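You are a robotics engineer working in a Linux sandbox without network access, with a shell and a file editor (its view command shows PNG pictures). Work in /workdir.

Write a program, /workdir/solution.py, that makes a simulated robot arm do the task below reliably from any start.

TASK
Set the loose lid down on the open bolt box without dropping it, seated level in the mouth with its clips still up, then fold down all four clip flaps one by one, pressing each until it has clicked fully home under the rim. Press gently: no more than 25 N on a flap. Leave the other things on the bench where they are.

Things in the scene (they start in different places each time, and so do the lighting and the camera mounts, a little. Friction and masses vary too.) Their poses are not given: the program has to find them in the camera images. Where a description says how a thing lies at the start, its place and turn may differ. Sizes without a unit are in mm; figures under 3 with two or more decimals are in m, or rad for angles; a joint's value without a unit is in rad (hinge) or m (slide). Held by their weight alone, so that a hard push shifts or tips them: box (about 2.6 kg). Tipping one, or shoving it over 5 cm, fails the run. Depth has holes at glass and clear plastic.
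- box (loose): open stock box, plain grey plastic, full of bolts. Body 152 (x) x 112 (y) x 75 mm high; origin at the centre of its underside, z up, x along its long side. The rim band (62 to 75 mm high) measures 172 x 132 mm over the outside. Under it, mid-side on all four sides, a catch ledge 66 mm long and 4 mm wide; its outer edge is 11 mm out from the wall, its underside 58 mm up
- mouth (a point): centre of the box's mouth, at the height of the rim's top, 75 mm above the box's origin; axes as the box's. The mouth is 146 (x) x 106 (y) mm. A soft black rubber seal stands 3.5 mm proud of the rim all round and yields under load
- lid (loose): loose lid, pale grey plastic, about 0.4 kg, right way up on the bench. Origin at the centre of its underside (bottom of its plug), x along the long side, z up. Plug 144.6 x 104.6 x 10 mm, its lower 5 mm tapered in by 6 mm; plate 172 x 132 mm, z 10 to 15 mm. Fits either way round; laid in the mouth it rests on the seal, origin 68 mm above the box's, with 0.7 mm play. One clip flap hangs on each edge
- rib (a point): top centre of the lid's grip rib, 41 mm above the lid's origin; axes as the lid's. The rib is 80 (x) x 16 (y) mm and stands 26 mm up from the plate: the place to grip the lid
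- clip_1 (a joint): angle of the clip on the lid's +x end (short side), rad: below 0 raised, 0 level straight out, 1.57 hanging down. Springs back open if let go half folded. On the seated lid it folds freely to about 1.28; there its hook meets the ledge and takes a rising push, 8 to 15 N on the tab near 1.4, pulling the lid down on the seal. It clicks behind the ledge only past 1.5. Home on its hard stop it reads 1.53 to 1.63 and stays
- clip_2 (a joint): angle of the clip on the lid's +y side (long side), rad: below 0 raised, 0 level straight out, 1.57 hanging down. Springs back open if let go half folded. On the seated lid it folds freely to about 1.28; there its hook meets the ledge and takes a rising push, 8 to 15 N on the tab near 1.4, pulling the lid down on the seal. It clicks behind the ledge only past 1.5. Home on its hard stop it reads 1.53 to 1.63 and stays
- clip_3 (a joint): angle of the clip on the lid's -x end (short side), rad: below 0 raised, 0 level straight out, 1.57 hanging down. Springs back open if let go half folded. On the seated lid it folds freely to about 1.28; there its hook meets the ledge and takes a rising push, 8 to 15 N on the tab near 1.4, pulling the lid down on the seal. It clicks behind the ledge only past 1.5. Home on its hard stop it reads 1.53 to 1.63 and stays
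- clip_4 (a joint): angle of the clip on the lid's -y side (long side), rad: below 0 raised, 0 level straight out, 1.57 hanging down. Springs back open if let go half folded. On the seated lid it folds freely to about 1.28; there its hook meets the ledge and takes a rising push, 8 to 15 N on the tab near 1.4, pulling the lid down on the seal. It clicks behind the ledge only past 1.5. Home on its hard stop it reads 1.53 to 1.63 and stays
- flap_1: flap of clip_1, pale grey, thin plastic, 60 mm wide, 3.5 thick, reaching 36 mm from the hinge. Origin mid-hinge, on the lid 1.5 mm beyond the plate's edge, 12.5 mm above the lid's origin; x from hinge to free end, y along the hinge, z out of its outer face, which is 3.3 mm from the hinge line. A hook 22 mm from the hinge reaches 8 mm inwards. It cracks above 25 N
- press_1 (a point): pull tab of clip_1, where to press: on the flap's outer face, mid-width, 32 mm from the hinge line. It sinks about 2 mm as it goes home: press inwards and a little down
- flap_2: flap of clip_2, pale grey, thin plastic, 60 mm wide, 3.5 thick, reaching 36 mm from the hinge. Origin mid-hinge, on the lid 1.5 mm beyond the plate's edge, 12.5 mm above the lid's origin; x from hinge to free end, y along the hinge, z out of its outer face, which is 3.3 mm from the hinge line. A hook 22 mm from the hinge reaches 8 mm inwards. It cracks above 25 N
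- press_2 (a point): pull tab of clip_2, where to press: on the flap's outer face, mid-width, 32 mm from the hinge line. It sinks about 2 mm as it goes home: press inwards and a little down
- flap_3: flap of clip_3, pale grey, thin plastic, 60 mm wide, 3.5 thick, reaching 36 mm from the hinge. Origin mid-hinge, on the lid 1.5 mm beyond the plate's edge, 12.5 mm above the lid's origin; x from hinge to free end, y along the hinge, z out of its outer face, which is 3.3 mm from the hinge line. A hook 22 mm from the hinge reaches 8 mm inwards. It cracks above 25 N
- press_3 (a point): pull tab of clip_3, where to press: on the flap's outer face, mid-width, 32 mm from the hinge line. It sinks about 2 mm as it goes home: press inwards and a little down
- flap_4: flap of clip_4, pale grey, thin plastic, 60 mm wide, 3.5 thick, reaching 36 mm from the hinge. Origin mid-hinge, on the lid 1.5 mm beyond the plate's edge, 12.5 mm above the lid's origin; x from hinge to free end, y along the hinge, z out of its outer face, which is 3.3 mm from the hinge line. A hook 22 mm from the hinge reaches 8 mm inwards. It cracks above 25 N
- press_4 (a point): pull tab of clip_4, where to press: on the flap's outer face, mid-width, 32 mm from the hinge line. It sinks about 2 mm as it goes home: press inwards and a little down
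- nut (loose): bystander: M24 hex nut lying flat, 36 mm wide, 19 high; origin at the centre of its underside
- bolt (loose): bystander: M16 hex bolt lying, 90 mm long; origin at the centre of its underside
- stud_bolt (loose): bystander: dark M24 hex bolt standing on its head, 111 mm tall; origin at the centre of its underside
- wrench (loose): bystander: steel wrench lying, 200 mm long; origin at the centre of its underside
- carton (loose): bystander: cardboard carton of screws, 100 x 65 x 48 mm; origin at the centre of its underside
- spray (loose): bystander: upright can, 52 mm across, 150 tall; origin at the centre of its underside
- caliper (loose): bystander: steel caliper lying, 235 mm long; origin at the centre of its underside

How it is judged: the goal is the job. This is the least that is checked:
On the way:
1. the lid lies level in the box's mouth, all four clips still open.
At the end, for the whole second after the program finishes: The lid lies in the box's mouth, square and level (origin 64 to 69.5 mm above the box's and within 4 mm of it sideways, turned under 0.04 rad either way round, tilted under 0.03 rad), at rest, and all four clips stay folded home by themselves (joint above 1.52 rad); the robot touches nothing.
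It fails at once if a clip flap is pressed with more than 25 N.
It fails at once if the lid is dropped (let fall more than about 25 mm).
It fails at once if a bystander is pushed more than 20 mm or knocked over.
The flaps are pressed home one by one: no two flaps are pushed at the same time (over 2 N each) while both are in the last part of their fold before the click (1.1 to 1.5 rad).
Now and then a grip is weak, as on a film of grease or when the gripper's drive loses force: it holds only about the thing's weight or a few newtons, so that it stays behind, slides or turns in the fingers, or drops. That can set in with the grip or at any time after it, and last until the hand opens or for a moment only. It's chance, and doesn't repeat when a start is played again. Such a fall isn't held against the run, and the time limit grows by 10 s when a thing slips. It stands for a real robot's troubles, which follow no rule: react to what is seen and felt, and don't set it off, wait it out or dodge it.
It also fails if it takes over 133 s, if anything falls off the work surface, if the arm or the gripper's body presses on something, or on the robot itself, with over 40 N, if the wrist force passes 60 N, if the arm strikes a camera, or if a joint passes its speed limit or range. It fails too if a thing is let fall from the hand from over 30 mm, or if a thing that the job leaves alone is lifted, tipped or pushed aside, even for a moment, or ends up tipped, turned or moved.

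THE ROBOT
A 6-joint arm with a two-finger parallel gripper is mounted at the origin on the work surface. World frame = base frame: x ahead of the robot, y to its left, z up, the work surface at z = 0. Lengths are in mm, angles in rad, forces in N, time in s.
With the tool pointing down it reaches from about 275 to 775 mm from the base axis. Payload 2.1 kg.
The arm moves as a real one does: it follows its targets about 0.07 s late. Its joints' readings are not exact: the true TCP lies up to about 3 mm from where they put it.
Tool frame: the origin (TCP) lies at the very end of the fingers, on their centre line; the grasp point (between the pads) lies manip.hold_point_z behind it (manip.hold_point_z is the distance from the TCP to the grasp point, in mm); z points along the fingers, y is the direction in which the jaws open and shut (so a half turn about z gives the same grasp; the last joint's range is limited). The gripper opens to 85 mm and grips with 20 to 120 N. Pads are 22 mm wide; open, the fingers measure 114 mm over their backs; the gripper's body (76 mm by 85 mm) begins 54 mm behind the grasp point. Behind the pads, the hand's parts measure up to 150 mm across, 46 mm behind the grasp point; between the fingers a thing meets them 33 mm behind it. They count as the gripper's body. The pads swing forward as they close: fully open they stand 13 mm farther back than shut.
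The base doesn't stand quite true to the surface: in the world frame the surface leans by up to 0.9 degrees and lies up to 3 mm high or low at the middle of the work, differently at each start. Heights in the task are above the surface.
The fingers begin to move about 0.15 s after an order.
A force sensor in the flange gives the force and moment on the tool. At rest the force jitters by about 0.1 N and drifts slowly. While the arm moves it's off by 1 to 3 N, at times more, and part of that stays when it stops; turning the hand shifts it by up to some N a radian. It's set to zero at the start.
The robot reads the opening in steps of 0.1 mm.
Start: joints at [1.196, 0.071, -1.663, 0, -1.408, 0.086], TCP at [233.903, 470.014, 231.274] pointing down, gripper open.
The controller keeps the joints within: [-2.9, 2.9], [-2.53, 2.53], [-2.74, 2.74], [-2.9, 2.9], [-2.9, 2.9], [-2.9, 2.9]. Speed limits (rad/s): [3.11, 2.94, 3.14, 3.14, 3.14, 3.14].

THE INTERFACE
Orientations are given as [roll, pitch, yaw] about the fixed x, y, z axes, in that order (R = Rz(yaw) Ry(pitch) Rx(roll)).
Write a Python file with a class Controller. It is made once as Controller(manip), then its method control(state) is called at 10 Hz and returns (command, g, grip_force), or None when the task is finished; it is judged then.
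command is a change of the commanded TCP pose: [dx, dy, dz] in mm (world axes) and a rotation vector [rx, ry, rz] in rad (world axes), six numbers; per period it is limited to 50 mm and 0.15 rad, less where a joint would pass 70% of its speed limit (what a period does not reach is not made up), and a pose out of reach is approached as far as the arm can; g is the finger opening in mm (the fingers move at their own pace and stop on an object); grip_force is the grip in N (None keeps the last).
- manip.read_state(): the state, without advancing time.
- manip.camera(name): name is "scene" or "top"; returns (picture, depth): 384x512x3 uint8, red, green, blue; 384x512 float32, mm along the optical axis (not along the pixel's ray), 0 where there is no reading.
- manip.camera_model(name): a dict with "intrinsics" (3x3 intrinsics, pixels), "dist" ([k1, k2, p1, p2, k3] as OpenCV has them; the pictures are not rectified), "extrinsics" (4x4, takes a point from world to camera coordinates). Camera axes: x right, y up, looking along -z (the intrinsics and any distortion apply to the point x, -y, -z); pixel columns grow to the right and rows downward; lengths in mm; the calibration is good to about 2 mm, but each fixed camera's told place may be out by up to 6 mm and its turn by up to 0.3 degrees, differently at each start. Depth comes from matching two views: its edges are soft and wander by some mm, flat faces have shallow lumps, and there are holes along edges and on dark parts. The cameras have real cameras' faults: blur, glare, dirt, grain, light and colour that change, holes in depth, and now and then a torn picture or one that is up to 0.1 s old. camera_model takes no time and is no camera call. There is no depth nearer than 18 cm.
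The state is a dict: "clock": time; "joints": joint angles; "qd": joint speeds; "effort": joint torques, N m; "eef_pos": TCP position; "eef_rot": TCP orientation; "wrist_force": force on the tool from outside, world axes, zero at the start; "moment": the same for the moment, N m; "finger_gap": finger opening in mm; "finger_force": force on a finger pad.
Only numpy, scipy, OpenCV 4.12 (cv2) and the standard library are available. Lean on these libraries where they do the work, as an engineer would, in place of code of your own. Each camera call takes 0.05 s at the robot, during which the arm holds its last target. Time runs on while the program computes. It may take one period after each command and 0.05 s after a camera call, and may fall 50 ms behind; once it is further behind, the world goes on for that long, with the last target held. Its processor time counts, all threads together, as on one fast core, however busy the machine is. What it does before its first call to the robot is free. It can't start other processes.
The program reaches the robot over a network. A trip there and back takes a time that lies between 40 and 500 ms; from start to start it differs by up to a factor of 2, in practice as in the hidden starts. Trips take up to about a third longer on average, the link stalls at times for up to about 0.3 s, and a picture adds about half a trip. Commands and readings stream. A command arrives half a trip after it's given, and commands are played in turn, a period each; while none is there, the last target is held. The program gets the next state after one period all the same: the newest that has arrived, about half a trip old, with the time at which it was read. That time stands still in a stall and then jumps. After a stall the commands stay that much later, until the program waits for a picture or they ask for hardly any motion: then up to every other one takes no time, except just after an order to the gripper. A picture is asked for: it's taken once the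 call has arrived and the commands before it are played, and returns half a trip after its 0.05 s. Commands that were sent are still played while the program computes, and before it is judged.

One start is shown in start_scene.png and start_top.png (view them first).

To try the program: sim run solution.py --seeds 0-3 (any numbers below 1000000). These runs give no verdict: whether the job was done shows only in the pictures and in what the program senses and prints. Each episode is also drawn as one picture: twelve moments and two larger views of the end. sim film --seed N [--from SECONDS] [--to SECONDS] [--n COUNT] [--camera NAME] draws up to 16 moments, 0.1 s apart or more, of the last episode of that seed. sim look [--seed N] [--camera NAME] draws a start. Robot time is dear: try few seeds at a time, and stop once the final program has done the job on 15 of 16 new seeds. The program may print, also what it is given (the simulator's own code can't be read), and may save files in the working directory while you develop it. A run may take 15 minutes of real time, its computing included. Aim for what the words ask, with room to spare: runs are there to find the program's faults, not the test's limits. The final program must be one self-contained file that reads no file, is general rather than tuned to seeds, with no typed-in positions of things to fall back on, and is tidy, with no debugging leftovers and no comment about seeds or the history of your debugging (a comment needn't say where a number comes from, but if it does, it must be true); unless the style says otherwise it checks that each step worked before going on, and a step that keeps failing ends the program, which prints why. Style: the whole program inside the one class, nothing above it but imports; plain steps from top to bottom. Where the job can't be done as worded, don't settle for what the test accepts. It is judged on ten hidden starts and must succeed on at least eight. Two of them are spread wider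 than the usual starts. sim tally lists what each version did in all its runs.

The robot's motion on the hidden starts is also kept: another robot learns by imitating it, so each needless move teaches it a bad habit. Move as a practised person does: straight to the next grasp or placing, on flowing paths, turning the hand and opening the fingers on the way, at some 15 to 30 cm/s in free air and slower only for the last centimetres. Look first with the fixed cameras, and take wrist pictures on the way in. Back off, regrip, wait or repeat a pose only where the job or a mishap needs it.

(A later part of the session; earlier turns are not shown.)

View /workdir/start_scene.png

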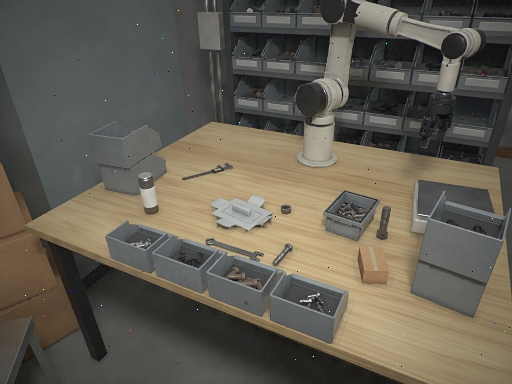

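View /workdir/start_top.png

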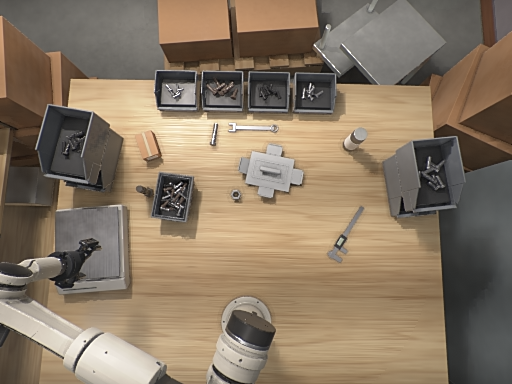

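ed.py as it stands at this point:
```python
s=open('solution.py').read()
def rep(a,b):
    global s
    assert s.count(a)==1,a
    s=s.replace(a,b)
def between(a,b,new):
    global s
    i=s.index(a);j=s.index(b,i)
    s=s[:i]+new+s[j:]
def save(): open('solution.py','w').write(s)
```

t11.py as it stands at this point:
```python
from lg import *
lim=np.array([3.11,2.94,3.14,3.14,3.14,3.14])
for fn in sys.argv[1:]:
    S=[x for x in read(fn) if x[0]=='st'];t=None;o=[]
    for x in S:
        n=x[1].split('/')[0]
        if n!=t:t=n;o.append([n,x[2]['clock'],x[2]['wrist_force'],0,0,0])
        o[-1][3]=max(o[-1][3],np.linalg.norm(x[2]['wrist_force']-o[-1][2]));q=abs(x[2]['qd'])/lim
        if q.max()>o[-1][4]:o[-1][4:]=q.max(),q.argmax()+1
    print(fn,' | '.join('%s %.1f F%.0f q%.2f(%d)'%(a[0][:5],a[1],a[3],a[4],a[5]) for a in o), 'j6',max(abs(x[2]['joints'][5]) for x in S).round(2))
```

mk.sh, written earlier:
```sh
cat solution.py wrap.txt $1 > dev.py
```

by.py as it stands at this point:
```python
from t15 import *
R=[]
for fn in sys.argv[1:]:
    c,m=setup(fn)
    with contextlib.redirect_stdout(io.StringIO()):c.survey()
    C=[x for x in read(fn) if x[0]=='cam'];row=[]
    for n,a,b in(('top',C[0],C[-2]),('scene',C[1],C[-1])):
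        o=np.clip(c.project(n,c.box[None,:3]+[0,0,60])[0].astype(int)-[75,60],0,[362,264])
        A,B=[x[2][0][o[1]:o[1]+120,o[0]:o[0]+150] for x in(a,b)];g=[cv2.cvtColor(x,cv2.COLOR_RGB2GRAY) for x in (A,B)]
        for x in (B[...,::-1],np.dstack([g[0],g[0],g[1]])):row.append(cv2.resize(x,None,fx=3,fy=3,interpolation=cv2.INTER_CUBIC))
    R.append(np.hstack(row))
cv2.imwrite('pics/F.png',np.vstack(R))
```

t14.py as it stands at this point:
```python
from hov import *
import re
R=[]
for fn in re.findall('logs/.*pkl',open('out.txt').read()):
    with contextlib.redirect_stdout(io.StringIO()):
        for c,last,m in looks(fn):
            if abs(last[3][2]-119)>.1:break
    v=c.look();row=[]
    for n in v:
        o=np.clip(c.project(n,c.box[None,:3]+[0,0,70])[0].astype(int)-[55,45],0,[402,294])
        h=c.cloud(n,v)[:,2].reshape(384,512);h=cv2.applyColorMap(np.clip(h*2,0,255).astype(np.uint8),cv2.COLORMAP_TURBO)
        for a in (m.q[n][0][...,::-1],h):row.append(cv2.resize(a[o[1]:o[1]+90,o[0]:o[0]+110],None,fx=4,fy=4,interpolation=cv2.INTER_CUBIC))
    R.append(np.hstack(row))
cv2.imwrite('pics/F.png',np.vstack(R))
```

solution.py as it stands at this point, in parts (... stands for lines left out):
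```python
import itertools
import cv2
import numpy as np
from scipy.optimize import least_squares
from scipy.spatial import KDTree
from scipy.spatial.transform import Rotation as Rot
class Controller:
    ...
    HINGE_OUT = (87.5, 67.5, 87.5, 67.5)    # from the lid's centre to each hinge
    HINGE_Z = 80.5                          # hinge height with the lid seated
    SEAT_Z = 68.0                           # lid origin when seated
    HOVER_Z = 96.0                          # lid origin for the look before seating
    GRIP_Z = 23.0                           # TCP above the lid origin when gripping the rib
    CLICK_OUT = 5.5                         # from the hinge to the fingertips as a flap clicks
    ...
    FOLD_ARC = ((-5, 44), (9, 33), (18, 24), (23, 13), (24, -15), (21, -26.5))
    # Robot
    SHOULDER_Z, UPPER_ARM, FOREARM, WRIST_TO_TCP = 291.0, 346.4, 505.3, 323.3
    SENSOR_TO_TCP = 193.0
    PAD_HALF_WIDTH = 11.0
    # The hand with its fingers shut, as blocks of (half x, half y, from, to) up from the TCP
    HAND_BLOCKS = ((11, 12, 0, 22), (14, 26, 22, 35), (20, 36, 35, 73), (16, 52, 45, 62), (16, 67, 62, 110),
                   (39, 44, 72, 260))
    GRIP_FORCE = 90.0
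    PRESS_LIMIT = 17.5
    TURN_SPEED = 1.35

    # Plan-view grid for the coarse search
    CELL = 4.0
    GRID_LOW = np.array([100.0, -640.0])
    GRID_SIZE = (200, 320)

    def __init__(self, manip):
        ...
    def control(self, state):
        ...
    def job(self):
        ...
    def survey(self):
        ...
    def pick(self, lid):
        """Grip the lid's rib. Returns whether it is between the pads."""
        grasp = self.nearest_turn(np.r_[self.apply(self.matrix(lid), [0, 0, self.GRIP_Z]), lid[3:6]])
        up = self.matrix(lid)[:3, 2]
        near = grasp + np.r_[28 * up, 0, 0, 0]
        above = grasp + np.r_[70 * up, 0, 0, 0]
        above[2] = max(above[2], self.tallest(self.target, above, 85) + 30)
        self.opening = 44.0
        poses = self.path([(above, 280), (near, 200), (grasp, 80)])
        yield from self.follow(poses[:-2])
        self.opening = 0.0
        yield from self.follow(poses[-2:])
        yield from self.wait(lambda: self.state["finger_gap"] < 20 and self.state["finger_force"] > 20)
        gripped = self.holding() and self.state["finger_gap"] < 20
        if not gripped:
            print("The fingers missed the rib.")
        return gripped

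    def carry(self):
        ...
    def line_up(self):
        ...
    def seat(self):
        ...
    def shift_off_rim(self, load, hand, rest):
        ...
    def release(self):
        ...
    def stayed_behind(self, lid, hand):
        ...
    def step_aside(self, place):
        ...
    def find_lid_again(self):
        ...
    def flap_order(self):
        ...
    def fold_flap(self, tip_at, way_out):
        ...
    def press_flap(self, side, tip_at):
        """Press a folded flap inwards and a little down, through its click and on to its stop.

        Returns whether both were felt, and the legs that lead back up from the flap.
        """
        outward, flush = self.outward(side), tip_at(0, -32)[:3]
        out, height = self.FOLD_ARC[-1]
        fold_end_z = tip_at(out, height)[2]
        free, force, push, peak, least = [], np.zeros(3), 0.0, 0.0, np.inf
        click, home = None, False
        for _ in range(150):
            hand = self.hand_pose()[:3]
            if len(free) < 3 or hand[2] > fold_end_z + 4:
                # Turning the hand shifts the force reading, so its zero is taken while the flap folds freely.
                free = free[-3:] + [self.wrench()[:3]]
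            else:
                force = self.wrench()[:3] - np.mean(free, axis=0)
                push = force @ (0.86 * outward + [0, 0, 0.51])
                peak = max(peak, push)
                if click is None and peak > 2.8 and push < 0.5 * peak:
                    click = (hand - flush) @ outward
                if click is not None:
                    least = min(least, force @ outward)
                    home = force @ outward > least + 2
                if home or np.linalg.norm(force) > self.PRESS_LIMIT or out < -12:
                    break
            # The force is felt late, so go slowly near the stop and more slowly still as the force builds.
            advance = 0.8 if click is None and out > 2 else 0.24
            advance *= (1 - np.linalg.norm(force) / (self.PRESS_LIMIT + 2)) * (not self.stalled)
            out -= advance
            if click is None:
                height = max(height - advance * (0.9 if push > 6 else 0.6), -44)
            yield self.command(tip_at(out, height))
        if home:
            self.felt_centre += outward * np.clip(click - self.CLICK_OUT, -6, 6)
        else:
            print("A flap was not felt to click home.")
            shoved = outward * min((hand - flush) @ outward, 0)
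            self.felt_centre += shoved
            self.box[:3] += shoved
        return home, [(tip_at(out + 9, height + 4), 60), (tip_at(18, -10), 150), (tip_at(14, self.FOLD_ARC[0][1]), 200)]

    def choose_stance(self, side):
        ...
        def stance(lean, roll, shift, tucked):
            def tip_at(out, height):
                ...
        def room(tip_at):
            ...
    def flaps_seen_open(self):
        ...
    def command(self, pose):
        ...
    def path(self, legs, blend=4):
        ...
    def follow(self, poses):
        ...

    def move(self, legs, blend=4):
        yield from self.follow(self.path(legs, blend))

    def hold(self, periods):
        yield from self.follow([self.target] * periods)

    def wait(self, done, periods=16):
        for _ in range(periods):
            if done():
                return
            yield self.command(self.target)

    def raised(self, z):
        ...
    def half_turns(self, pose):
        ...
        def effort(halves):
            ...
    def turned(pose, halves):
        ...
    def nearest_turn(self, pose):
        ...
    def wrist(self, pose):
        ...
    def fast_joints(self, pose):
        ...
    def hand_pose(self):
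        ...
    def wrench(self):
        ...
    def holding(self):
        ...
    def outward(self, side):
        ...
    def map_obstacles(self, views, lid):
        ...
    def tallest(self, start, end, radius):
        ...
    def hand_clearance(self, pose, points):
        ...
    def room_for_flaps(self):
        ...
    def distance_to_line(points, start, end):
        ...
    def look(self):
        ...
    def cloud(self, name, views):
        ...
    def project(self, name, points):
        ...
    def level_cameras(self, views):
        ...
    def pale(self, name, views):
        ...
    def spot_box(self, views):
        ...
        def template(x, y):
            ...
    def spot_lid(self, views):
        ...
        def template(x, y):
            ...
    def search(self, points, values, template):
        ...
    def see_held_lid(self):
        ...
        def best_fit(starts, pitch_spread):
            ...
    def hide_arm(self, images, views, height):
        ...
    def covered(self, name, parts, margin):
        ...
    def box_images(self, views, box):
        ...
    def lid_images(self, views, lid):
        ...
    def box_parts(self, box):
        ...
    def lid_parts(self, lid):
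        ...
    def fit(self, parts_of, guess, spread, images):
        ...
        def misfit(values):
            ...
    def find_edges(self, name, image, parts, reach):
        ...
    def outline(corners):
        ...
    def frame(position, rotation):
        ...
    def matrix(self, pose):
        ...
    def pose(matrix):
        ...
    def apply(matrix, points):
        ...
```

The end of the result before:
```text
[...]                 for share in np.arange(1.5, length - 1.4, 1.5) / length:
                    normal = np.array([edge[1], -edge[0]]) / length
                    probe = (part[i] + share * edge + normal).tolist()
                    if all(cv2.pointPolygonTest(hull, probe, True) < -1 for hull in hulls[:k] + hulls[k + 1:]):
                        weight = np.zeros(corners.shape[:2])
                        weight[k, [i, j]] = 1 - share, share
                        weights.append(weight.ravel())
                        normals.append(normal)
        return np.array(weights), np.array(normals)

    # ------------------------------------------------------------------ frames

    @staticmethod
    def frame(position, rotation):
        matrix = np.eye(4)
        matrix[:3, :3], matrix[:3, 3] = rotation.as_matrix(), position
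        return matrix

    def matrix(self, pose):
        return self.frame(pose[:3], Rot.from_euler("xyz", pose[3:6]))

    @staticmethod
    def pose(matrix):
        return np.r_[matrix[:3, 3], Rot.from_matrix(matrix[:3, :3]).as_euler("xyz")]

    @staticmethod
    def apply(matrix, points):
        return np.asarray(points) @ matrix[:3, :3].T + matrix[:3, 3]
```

```bash
cd /workdir; cp src.py solution.py; python3 - <<'E'
from ed import *
rep('self.wait(lambda: self.state["finger_gap"] < 20 and self.state["finger_force"] > 20)','self.wait(lambda: self.state["finger_gap"] < 17)')
rep('gripped = self.holding() and self.state["finger_gap"] < 20','gripped = self.holding() and self.state["finger_gap"] < 17')
rep("periods=16","periods=25")
rep("""    GRIP_FORCE = 90.0
    PRESS_LIMIT = 17.5
    TURN_SPEED = 1.35
""","""    GRIP_FORCE = 90.0
    PRESS_LIMIT = 17.5                      # N on a flap at which a press is given up
    TURN_SPEED = 1.35                       # rad/s, for the hand and for single joints
""")
rep("""                force = self.wrench()[:3] - np.mean(free, axis=0)
""","""                # The push rises at the ledge and falls away at the click; the stop comes a little further on.
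                force = self.wrench()[:3] - np.mean(free, axis=0)
""")
save()
E
cp solution.py src.py; grep -v '#DBG' src.py > solution.py; sed -n 305,425p solution.py; sim run solution.py --seeds 200-207 > fin1.txt; cat fin1.txt
```

```text
                free = free[-3:] + [self.wrench()[:3]]
            else:
                # The push rises at the ledge and falls away at the click; the stop comes a little further on.
                force = self.wrench()[:3] - np.mean(free, axis=0)
                push = force @ (0.86 * outward + [0, 0, 0.51])
                peak = max(peak, push)
                if click is None and peak > 2.8 and push < 0.5 * peak:
                    click = (hand - flush) @ outward
                if click is not None:
                    least = min(least, force @ outward)
                    home = force @ outward > least + 2
                if home or np.linalg.norm(force) > self.PRESS_LIMIT or out < -12:
                    break
            # The force is felt late, so go slowly near the stop and more slowly still as the force builds.
            advance = 0.8 if click is None and out > 2 else 0.24
            advance *= (1 - np.linalg.norm(force) / (self.PRESS_LIMIT + 2)) * (not self.stalled)
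            out -= advance
            if click is None:
                height = max(height - advance * (0.9 if push > 6 else 0.6), -44)
            yield self.command(tip_at(out, height))
        if home:
            self.felt_centre += outward * np.clip(click - self.CLICK_OUT, -6, 6)
        else:
            print("A flap was not felt to click home.")
            shoved = outward * min((hand - flush) @ outward, 0)
            self.felt_centre += shoved
            self.box[:3] += shoved
        return home, [(tip_at(out + 9, height + 4), 60), (tip_at(18, -10), 150), (tip_at(14, self.FOLD_ARC[0][1]), 200)]

    def choose_stance(self, side):
        """Pick how the hand works on a flap so that it stays within reach and clear of other things.

        Returns a function from the fingertips' inner edge (out from the hinge, above it) to the hand's pose.
        """
        outward, along = self.outward(side), self.outward(side + 1)
        hinge = self.felt_centre + self.HINGE_OUT[side] * outward + [0, 0, self.HINGE_Z]
        others = self.around_box + self.felt_centre
        others = others[np.linalg.norm(others[:, :2] - hinge[:2], axis=1) < 140]
        others = np.concatenate([others * [1, 1, share] for share in (1, 0.85, 0.7, 0.55, 0.4)])
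        others = others[others[:, 2] > 25]

        def stance(lean, roll, shift, tucked):
            def tip_at(out, height):
                # Tucked in, the tips keep nearer the hinge and the hand leans over the box until they are low.
                size = 0.78 if tucked and height < 0 else 1.0
                pitch = lean - tucked * np.interp(height, [-26, 0], [0, 0.17])
                tip = hinge + shift * along + size * (out * outward + [0, 0, height])
                pose = np.r_[tip, roll, pitch, self.box[5] + side * np.pi / 2]
                pose[:3] += self.PAD_HALF_WIDTH * self.matrix(pose)[:3, 0]
                return self.turned(pose, halves)
            return tip_at

        def room(tip_at):
            poses = [tip_at(*point) for point in self.FOLD_ARC[2:] + ((12, -32), (2, -37))]
            return min(min(self.hand_clearance(p, others), 850 - np.linalg.norm(self.wrist(p))) for p in poses)

        halves = self.half_turns(np.r_[hinge, 0, 0, self.box[5] + side * np.pi / 2])
        options = sorted(itertools.product((0.2, 0.12, 0.05, 0), (0, -0.15, 0.15, -0.3, 0.3), (0, -17, 17), (0, 1)),
                         key=lambda o: 0.2 - o[0] + 0.7 * abs(o[1]) + 0.008 * abs(o[2]) + 0.12 * o[3])
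        best, most_room = None, -np.inf
        for option in options:
            space = room(stance(*option))
            if space > most_room + 1:
                best, most_room = option, space
            if most_room > 15:
                break
        return stance(*best)

    def flaps_seen_open(self):
        """A flap that is not home springs back and sticks out from the box, where the depth pictures show it."""
        views = self.look()
        points = np.concatenate([self.cloud(name, views)[self.pale(name, views)] for name in views])
        points = points[(points[:, 2] > self.HINGE_Z - 24) & (points[:, 2] < self.HINGE_Z + 38)] - self.box[:3]
        neighbours = KDTree(self.around_box[self.around_box[:, 2] > 60, :2])
        points = points[neighbours.query(points[:, :2], distance_upper_bound=12)[0] > 12]
        counts = []
        for side in range(4):
            out = points @ self.outward(side) - self.HINGE_OUT[side]
            counts.append(np.sum((out > 14) & (out < 36) & (abs(points @ self.outward(side + 1)) < 28)))
        return [side for side in range(4) if counts[side] > 22]

    # ------------------------------------------------------------------ moving and feeling

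    def command(self, pose):
        """The command that takes the hand's target to a pose."""
        old, new = self.sent, self.bench @ self.matrix(pose) @ np.diag([1.0, -1, -1, 1])
        self.sent, self.target = new, np.array(pose, float)
        turn = Rot.from_matrix(new[:3, :3] @ old[:3, :3].T).as_rotvec()
        return np.r_[new[:3, 3] - old[:3, 3], turn], self.opening, self.GRIP_FORCE

    def path(self, legs, blend=4):
        """One pose per period along legs of (pose, mm/s), with the corners rounded over `blend` periods."""
        poses, times = [self.target], [0.0]
        for end, speed in legs:
            for pose in np.linspace(poses[-1], end, 9)[1:]:
                step = pose - poses[-1]
                turn = max(np.linalg.norm(step[3:]), *abs(self.fast_joints(pose) - self.fast_joints(poses[-1])))
                times.append(times[-1] + max(np.linalg.norm(step[:3]) / speed, turn / self.TURN_SPEED, 1e-4))
                poses.append(pose)
        ticks = np.arange(2 - blend, np.ceil(10 * times[-1]) + blend) / 10
        return np.transpose([np.convolve(np.interp(ticks, times, column), np.ones(blend) / blend, "valid")
                             for column in np.transpose(poses)])

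    def follow(self, poses):
        for pose in poses:
            yield self.command(pose)

    def move(self, legs, blend=4):
        yield from self.follow(self.path(legs, blend))

    def hold(self, periods):
        yield from self.follow([self.target] * periods)

    def wait(self, done, periods=25):
        for _ in range(periods):
            if done():
                return
            yield self.command(self.target)

    def raised(self, z):
        return np.r_[self.target[:2], z, self.target[3:]]
seed 200: ran (41.07 s, 0.38 s of it while the program computed)
  peaks (forces smoothed over 0.04 s; joint_speed as a share of its limit): {'wrist_N': 12.16, 'joint_speed': 0.47}
  printed:
    Done: the lid is seated and its four flaps are home.
seed 201: ran (43.58 s, 0.35 s of it while the program computed)
  peaks (forces smoothed over 0.04 s; joint_speed as a share of its limit): {'wrist_N': 17.52, 'joint_speed': 0.47}
  printed:
    Done: the lid is seated and its four flaps are home.
seed 202: ran (43.95 s, 0.35 s of it while the program computed)
  peaks (forces smoothed over 0.04 s; joint_speed as a share of its limit): {'wrist_N': 24.33, 'joint_speed': 0.47}
  printed:
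    Done: the lid is seated and its four flaps are home.
seed 203: ran (44.25 s, 0.5 s of it while the program computed)
  peaks (forces smoothed over 0.04 s; joint_speed as a share of its limit): {'wrist_N': 16.52, 'joint_speed': 0.47}
  printed:
    Done: the lid is seated and its four flaps are home.
seed 204: ran (43.22 s, 0.33 s of it while the program computed)
  peaks (forces smoothed over 0.04 s; joint_speed as a share of its limit): {'wrist_N': 14.33, 'joint_speed': 0.47}
  printed:
    Done: the lid is seated and its four flaps are home.
seed 205: ran (43.23 s, 0.33 s of it while the program computed)
  peaks (forces smoothed over 0.04 s; joint_speed as a share of its limit): {'wrist_N': 12.36, 'joint_speed': 0.47}
  printed:
    The lid slipped out of the hand.
    Done: the lid is seated and its four flaps are home.
seed 206: ran (41.52 s, 0.36 s of it while the program computed)
  peaks (forces smoothed over 0.04 s; joint_speed as a share of its limit): {'wrist_N': 14.18, 'joint_speed': 0.47}
  printed:
    Done: the lid is seated and its four flaps are home.
seed 207: ran (42.96 s, 0.38 s of it while the program computed)
  peaks (forces smoothed over 0.04 s; joint_speed as a share of its limit): {'wrist_N': 18.66, 'joint_speed': 0.47}
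  printed:
    Done: the lid is seated and its four flaps are home.
seed 200 drawn, picture: /workdir/pics/film_80_200.png
seed 201 drawn, picture: /workdir/pics/film_80_201.png
seed 202 drawn, picture: /workdir/pics/film_80_202.png
seed 203 drawn, picture: /workdir/pics/film_80_203.png
seed 204 drawn, picture: /workdir/pics/film_80_204.png
seed 205 drawn, picture: /workdir/pics/film_80_205.png
seed 206 drawn, picture: /workdir/pics/film_80_206.png
seed 207 drawn, picture: /workdir/pics/film_80_207.png
8 run
```

```bash
cd /workdir; cat > mont.py <<'E'
import cv2,numpy as np,re,sys
R=[]
for f in re.findall(r'/workdir/pics/film\S+png',open(sys.argv[1]).read()):
    a=cv2.imread(f);s=cv2.resize(a[:225,:300],(600,450),interpolation=cv2.INTER_CUBIC)
    e=a[675:1125,600:1200];t=a[675:1125,:600]
    x=np.hstack([s[160:380,130:510],e[160:380,130:510],t[70:290,120:480]]);cv2.putText(x,f[-7:-4],(3,15),0,.6,(0,0,255),2);R.append(x)
cv2.imwrite('pics/F.png',cv2.resize(np.vstack(R),None,fx=1.12,fy=1.12,interpolation=cv2.INTER_CUBIC))
E
python3 mont.py fin1.txt; cat src.py wrap.txt > dev.py; sim run dev.py --seeds 202 > out.txt; grep -v '   P' out.txt; python3 t11.py $(grep -o 'logs/.*pkl' out.txt)
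```

View /workdir/pics/F.png

```text
seed 202: ran (43.78 s, 0.33 s of it while the program computed)
  peaks (forces smoothed over 0.04 s; joint_speed as a share of its limit): {'wrist_N': 19.98, 'joint_speed': 0.47}
  printed:
    log logs/0046ce17.pkl
      survey [482.022 169.39    0.      0.      0.      0.15 ] [ 569.359 -245.148    0.       0.       0.       1.409] [9.374 7.68  0.001] [7.229 7.056 0.001] [0.942 1.    1.    1.   ]
      held [ 5.95  -4.303 -0.537  0.     0.    -0.009] [-0.102 -0.247  0.1   -0.301] 0.9787234042553191
      S [2.6 0.9 7.3] 1.9 [0.5 0.3] False
      S [1.5 1.1 9.9] 1.6 [0.5 0.3] False
      S [ 0.4  1.  13. ] 1.3 [0.5 0.3] False
      S [-1.   0.8 16.1] 0.9 [0.6 0.3] False
      seat [-1.044  0.815 16.142] 0.9017567209592556 [0.551 0.298] 28
      stance (0.2, 0, 0, 0) 100
      flap 2 click 8.784196274033434 end 5.0 3.7 peak 5.1 True
      stance (0.2, 0, 0, 0) 100
      flap 3 click 4.232420029863999 end 1.7 0.5 peak 4.5 True
      stance (0.2, 0, 0, 0) 100
      flap 0 click 4.669028928184404 end 2.2 0.3 peak 5.3 True
      stance (0.2, 0, 0, 0) 100
      flap 1 click 4.792245314212889 end 1.6 0.2 peak 5.2 True
      open [0 1 5 0]
    Done: the lid is seated and its four flaps are home.
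seed 202 drawn, picture: /workdir/pics/film_81_202.png
1 run
logs/0046ce17.pkl pick 0.0 F3 q0.24(6) | carry 6.0 F20 q0.38(6) | seat 10.0 F13 q0.06(5) | relea 15.0 F12 q0.01(5) | fold_ 15.8 F2 q0.34(2) | press 17.6 F6 q0.07(5) | fold_ 20.6 F6 q0.47(6) | press 23.8 F4 q0.05(5) | fold_ 26.9 F6 q0.46(6) | press 30.2 F6 q0.04(5) | fold_ 33.5 F8 q0.32(6) | press 36.5 F4 q0.05(5) | move 39.9 F4 q0.07(5) |  40.8 F0 q0.09(5) j6 1.74
```

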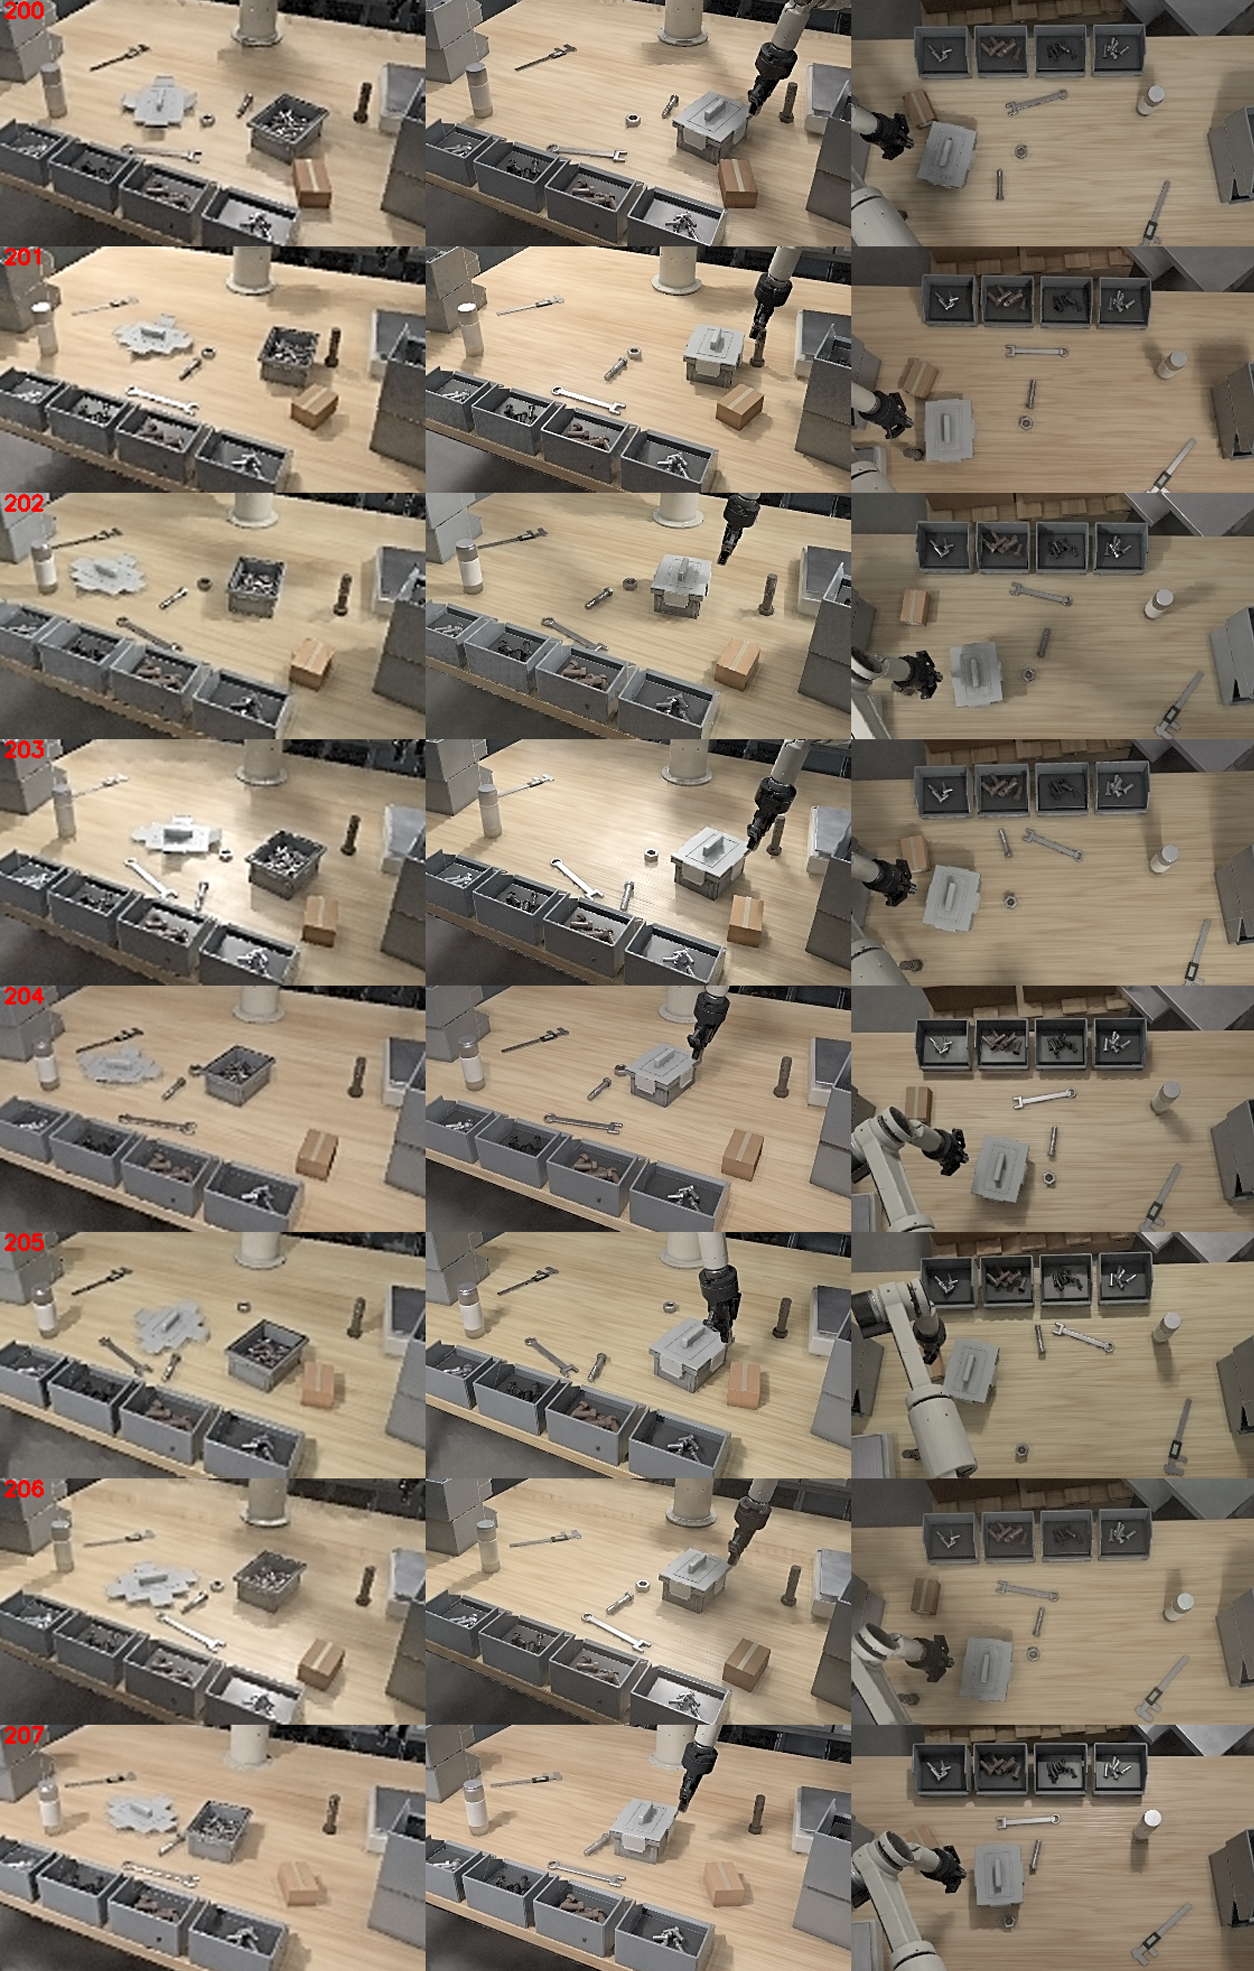

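```bash
cd /workdir; sim run solution.py --seeds 208-215 > fin2.txt; sim run solution.py --seeds 103 >> fin2.txt; grep -v drawn fin2.txt; python3 mont.py fin2.txt
```

View /workdir/pics/F.png

```text
seed 208: ran (43.4 s, 0.36 s of it while the program computed)
  peaks (forces smoothed over 0.04 s; joint_speed as a share of its limit): {'wrist_N': 17.73, 'joint_speed': 0.47}
  printed:
    Done: the lid is seated and its four flaps are home.
seed 209: ran (41.63 s, 0.35 s of it while the program computed)
  peaks (forces smoothed over 0.04 s; joint_speed as a share of its limit): {'wrist_N': 14.81, 'joint_speed': 0.47}
  printed:
    Done: the lid is seated and its four flaps are home.
seed 210: ran (44.5 s, 0.28 s of it while the program computed)
  peaks (forces smoothed over 0.04 s; joint_speed as a share of its limit): {'wrist_N': 15.89, 'joint_speed': 0.47}
  printed:
    The lid slipped out of the hand.
    Done: the lid is seated and its four flaps are home.
seed 211: ran (43.28 s, 0.39 s of it while the program computed)
  peaks (forces smoothed over 0.04 s; joint_speed as a share of its limit): {'wrist_N': 16.87, 'joint_speed': 0.47}
  printed:
    Done: the lid is seated and its four flaps are home.
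seed 212: ran (41.83 s, 0.32 s of it while the program computed)
  peaks (forces smoothed over 0.04 s; joint_speed as a share of its limit): {'wrist_N': 17.17, 'joint_speed': 0.48}
  printed:
    Done: the lid is seated and its four flaps are home.
seed 213: ran (44.02 s, 0.36 s of it while the program computed)
  peaks (forces smoothed over 0.04 s; joint_speed as a share of its limit): {'wrist_N': 16.91, 'joint_speed': 0.46}
  printed:
    Done: the lid is seated and its four flaps are home.
seed 214: ran (46.98 s, 0.33 s of it while the program computed)
  peaks (forces smoothed over 0.04 s; joint_speed as a share of its limit): {'wrist_N': 22.33, 'joint_speed': 0.41}
  printed:
    Done: the lid is seated and its four flaps are home.
seed 215: ran (41.65 s, 0.42 s of it while the program computed)
  peaks (forces smoothed over 0.04 s; joint_speed as a share of its limit): {'wrist_N': 12.29, 'joint_speed': 0.39}
  printed:
    Done: the lid is seated and its four flaps are home.
8 run
seed 103: ran (43.47 s, 0.35 s of it while the program computed)
  peaks (forces smoothed over 0.04 s; joint_speed as a share of its limit): {'wrist_N': 11.62, 'joint_speed': 0.48}
  printed:
    Done: the lid is seated and its four flaps are home.
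1 run
```

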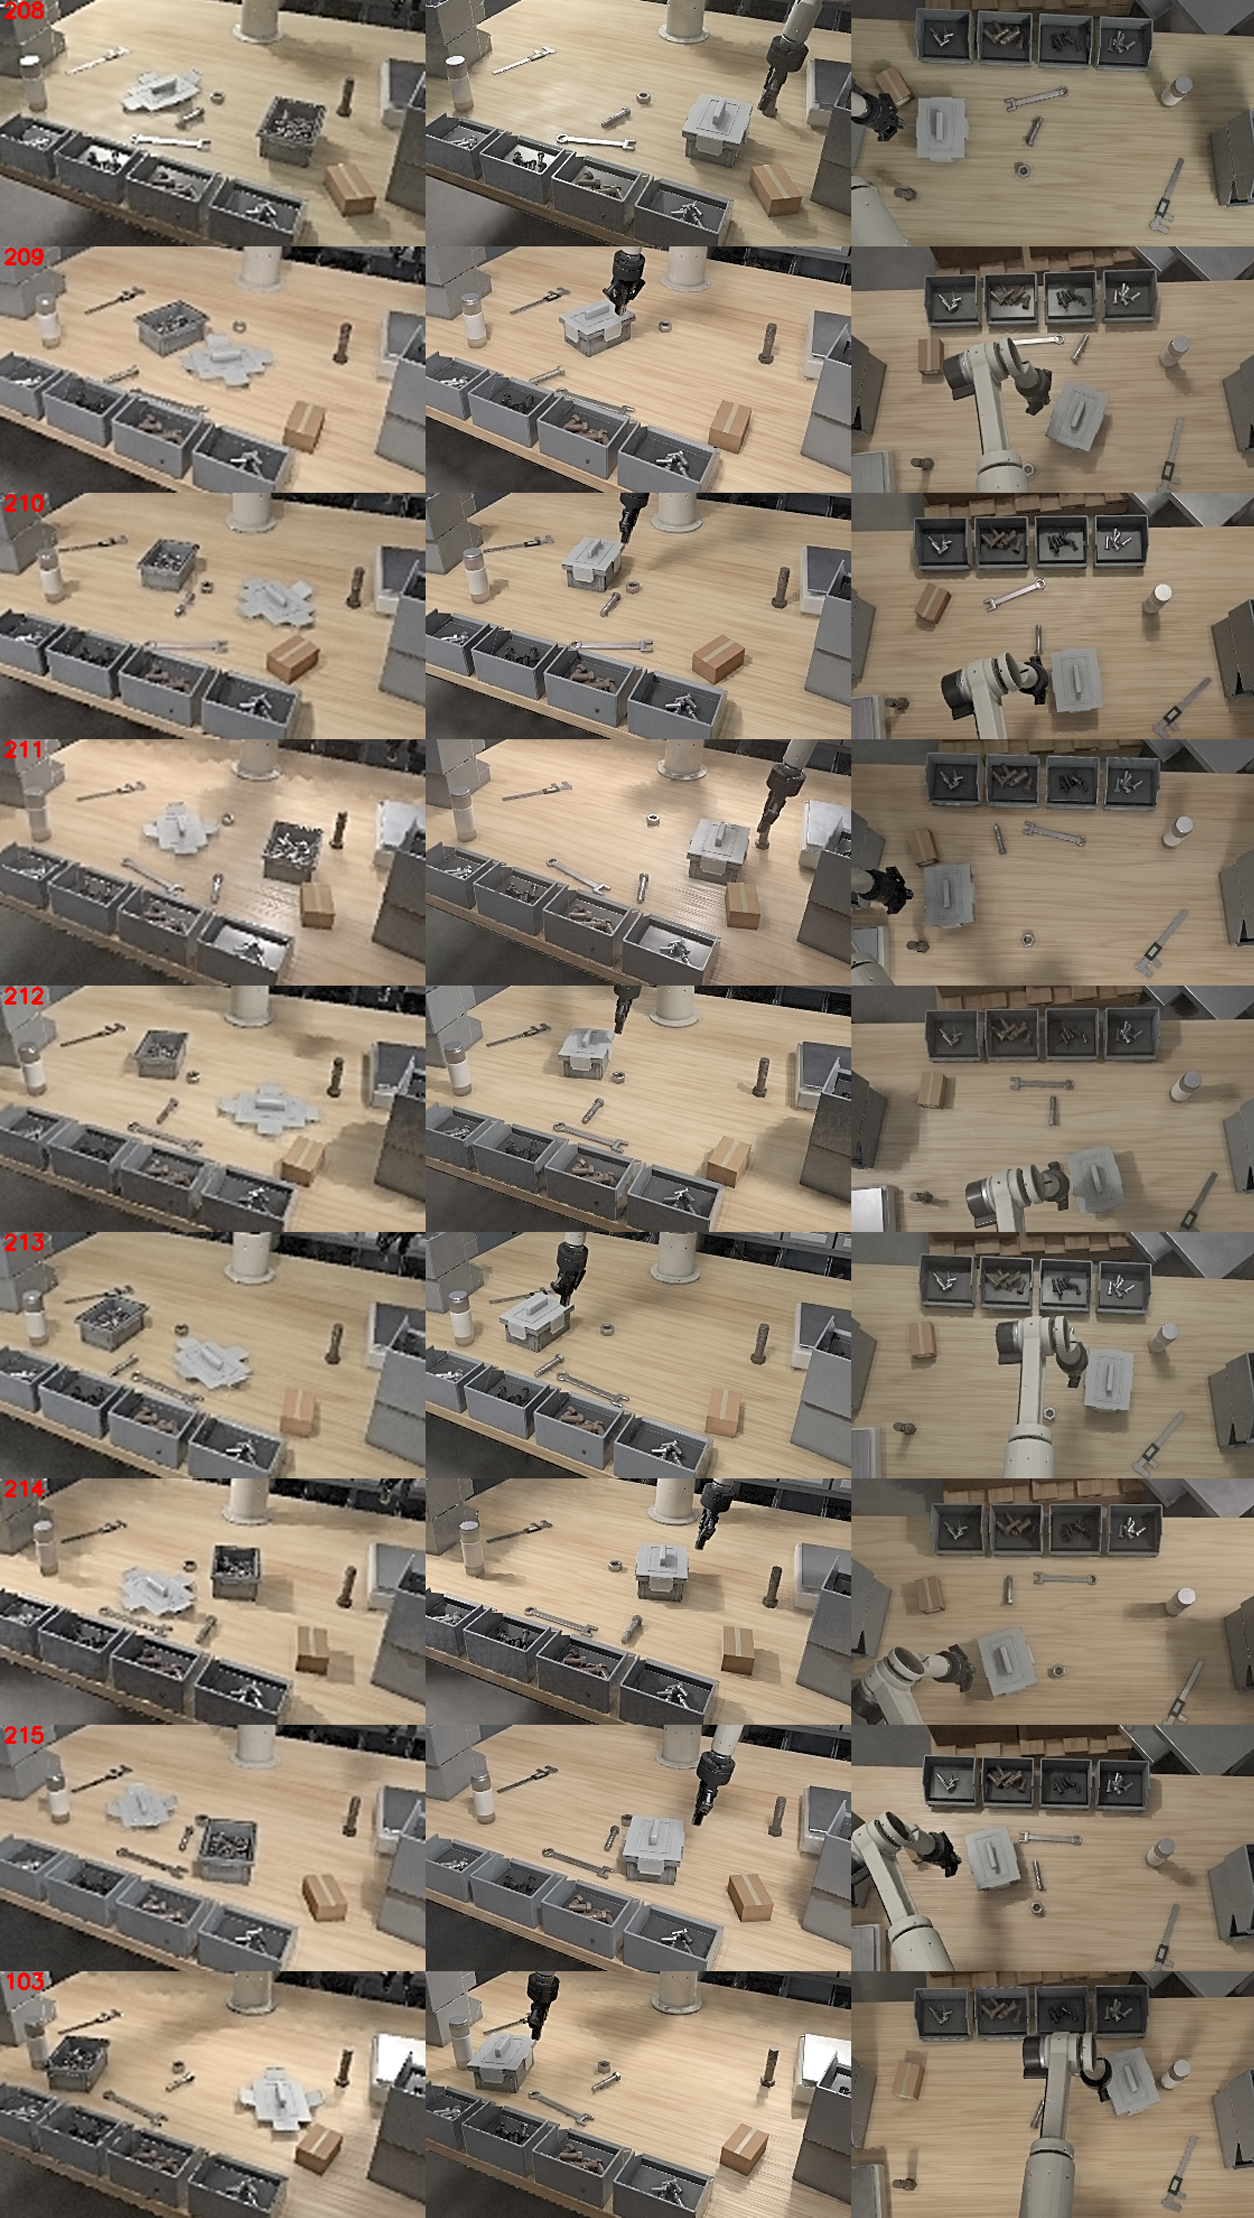

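```bash
cd /workdir; grep -nE 'DBG|seed|open\(|pickle' solution.py; grep -n 'print(' solution.py; wc -l solution.py; sim tally | tail -25; mkdir -p devfiles; mv t*.py a?.py inj*.txt o*.txt fin*.txt wrap.txt dev.py src.py ed.py explore.py percep.py grab.py viz.py lg.py hov.py by.py mont.py mk.sh logs old data devfiles/; rm -rf __pycache__; ls
```

```text
104:            to_close = [s for s in self.flaps_seen_open() if s not in to_close] + to_close
373:    def flaps_seen_open(self):
66:            print("Stopped:", reason)
105:        print("Done: the lid is seated and its four flaps are home.")
149:            print("The fingers missed the rib.")
167:                print("The lid slipped out of the hand.")
178:                print("The lid slipped out of the hand.")
183:            print("The lid in the hand could not be made out, so it is set down as it is.")
203:                print("The lid gave way in the fingers.")
224:        print("The lid stays caught on the rim.")
328:            print("A flap was not felt to click home.")
751 solution.py
versions 1-1: 1 runs
version 2, grab.py: 7 runs, on seeds 1-7; peak wrist force 0 N, highest fall 0 mm, largest shift of a thing to be left alone 0 mm
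version 3, dev.py: 1 runs, on seeds 0; peak wrist force 13 N, highest fall 0 mm, largest shift of a thing to be left alone 0 mm
version 4, dev.py: 3 runs, on seeds 1-3; peak wrist force 13 N, highest fall 0 mm, largest shift of a thing to be left alone 0 mm
version 5, dev.py: 4 runs, on seeds 4-7; peak wrist force 31 N, highest fall 0 mm, largest shift of a thing to be left alone 0 mm
version 6, dev.py: 4 runs, on seeds 4-7; peak wrist force 18 N, highest fall 0 mm, largest shift of a thing to be left alone 0 mm
version 7, dev.py: 4 runs, on seeds 8-11; peak wrist force 26 N, highest fall 2 mm, largest shift of a thing to be left alone 0 mm
version 8, dev.py: 4 runs, on seeds 12-15; peak wrist force 20 N, highest fall 62 mm, largest shift of a thing to be left alone 12 mm
version 9, dev.py: 4 runs, on seeds 16-19; peak wrist force 16 N, highest fall 0 mm, largest shift of a thing to be left alone 0 mm
version 10, dev.py: 36 runs, on seeds 100-135; peak wrist force 0 N, highest fall 0 mm, largest shift of a thing to be left alone 0 mm
version 11, dev.py: 4 runs, on seeds 103-104,116,120; peak wrist force 15 N, highest fall 0 mm, largest shift of a thing to be left alone 1 mm
version 12, solution.py as it stands: 17 runs, on seeds 103,200-215; peak wrist force 24 N, highest fall 0 mm, largest shift of a thing to be left alone 1 mm
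version 13, dev.py: 1 runs, on seeds 202; peak wrist force 20 N, highest fall 0 mm, largest shift of a thing to be left alone 0 mm
devfiles
pics
solution.py
start_scene.png
start_top.png
```

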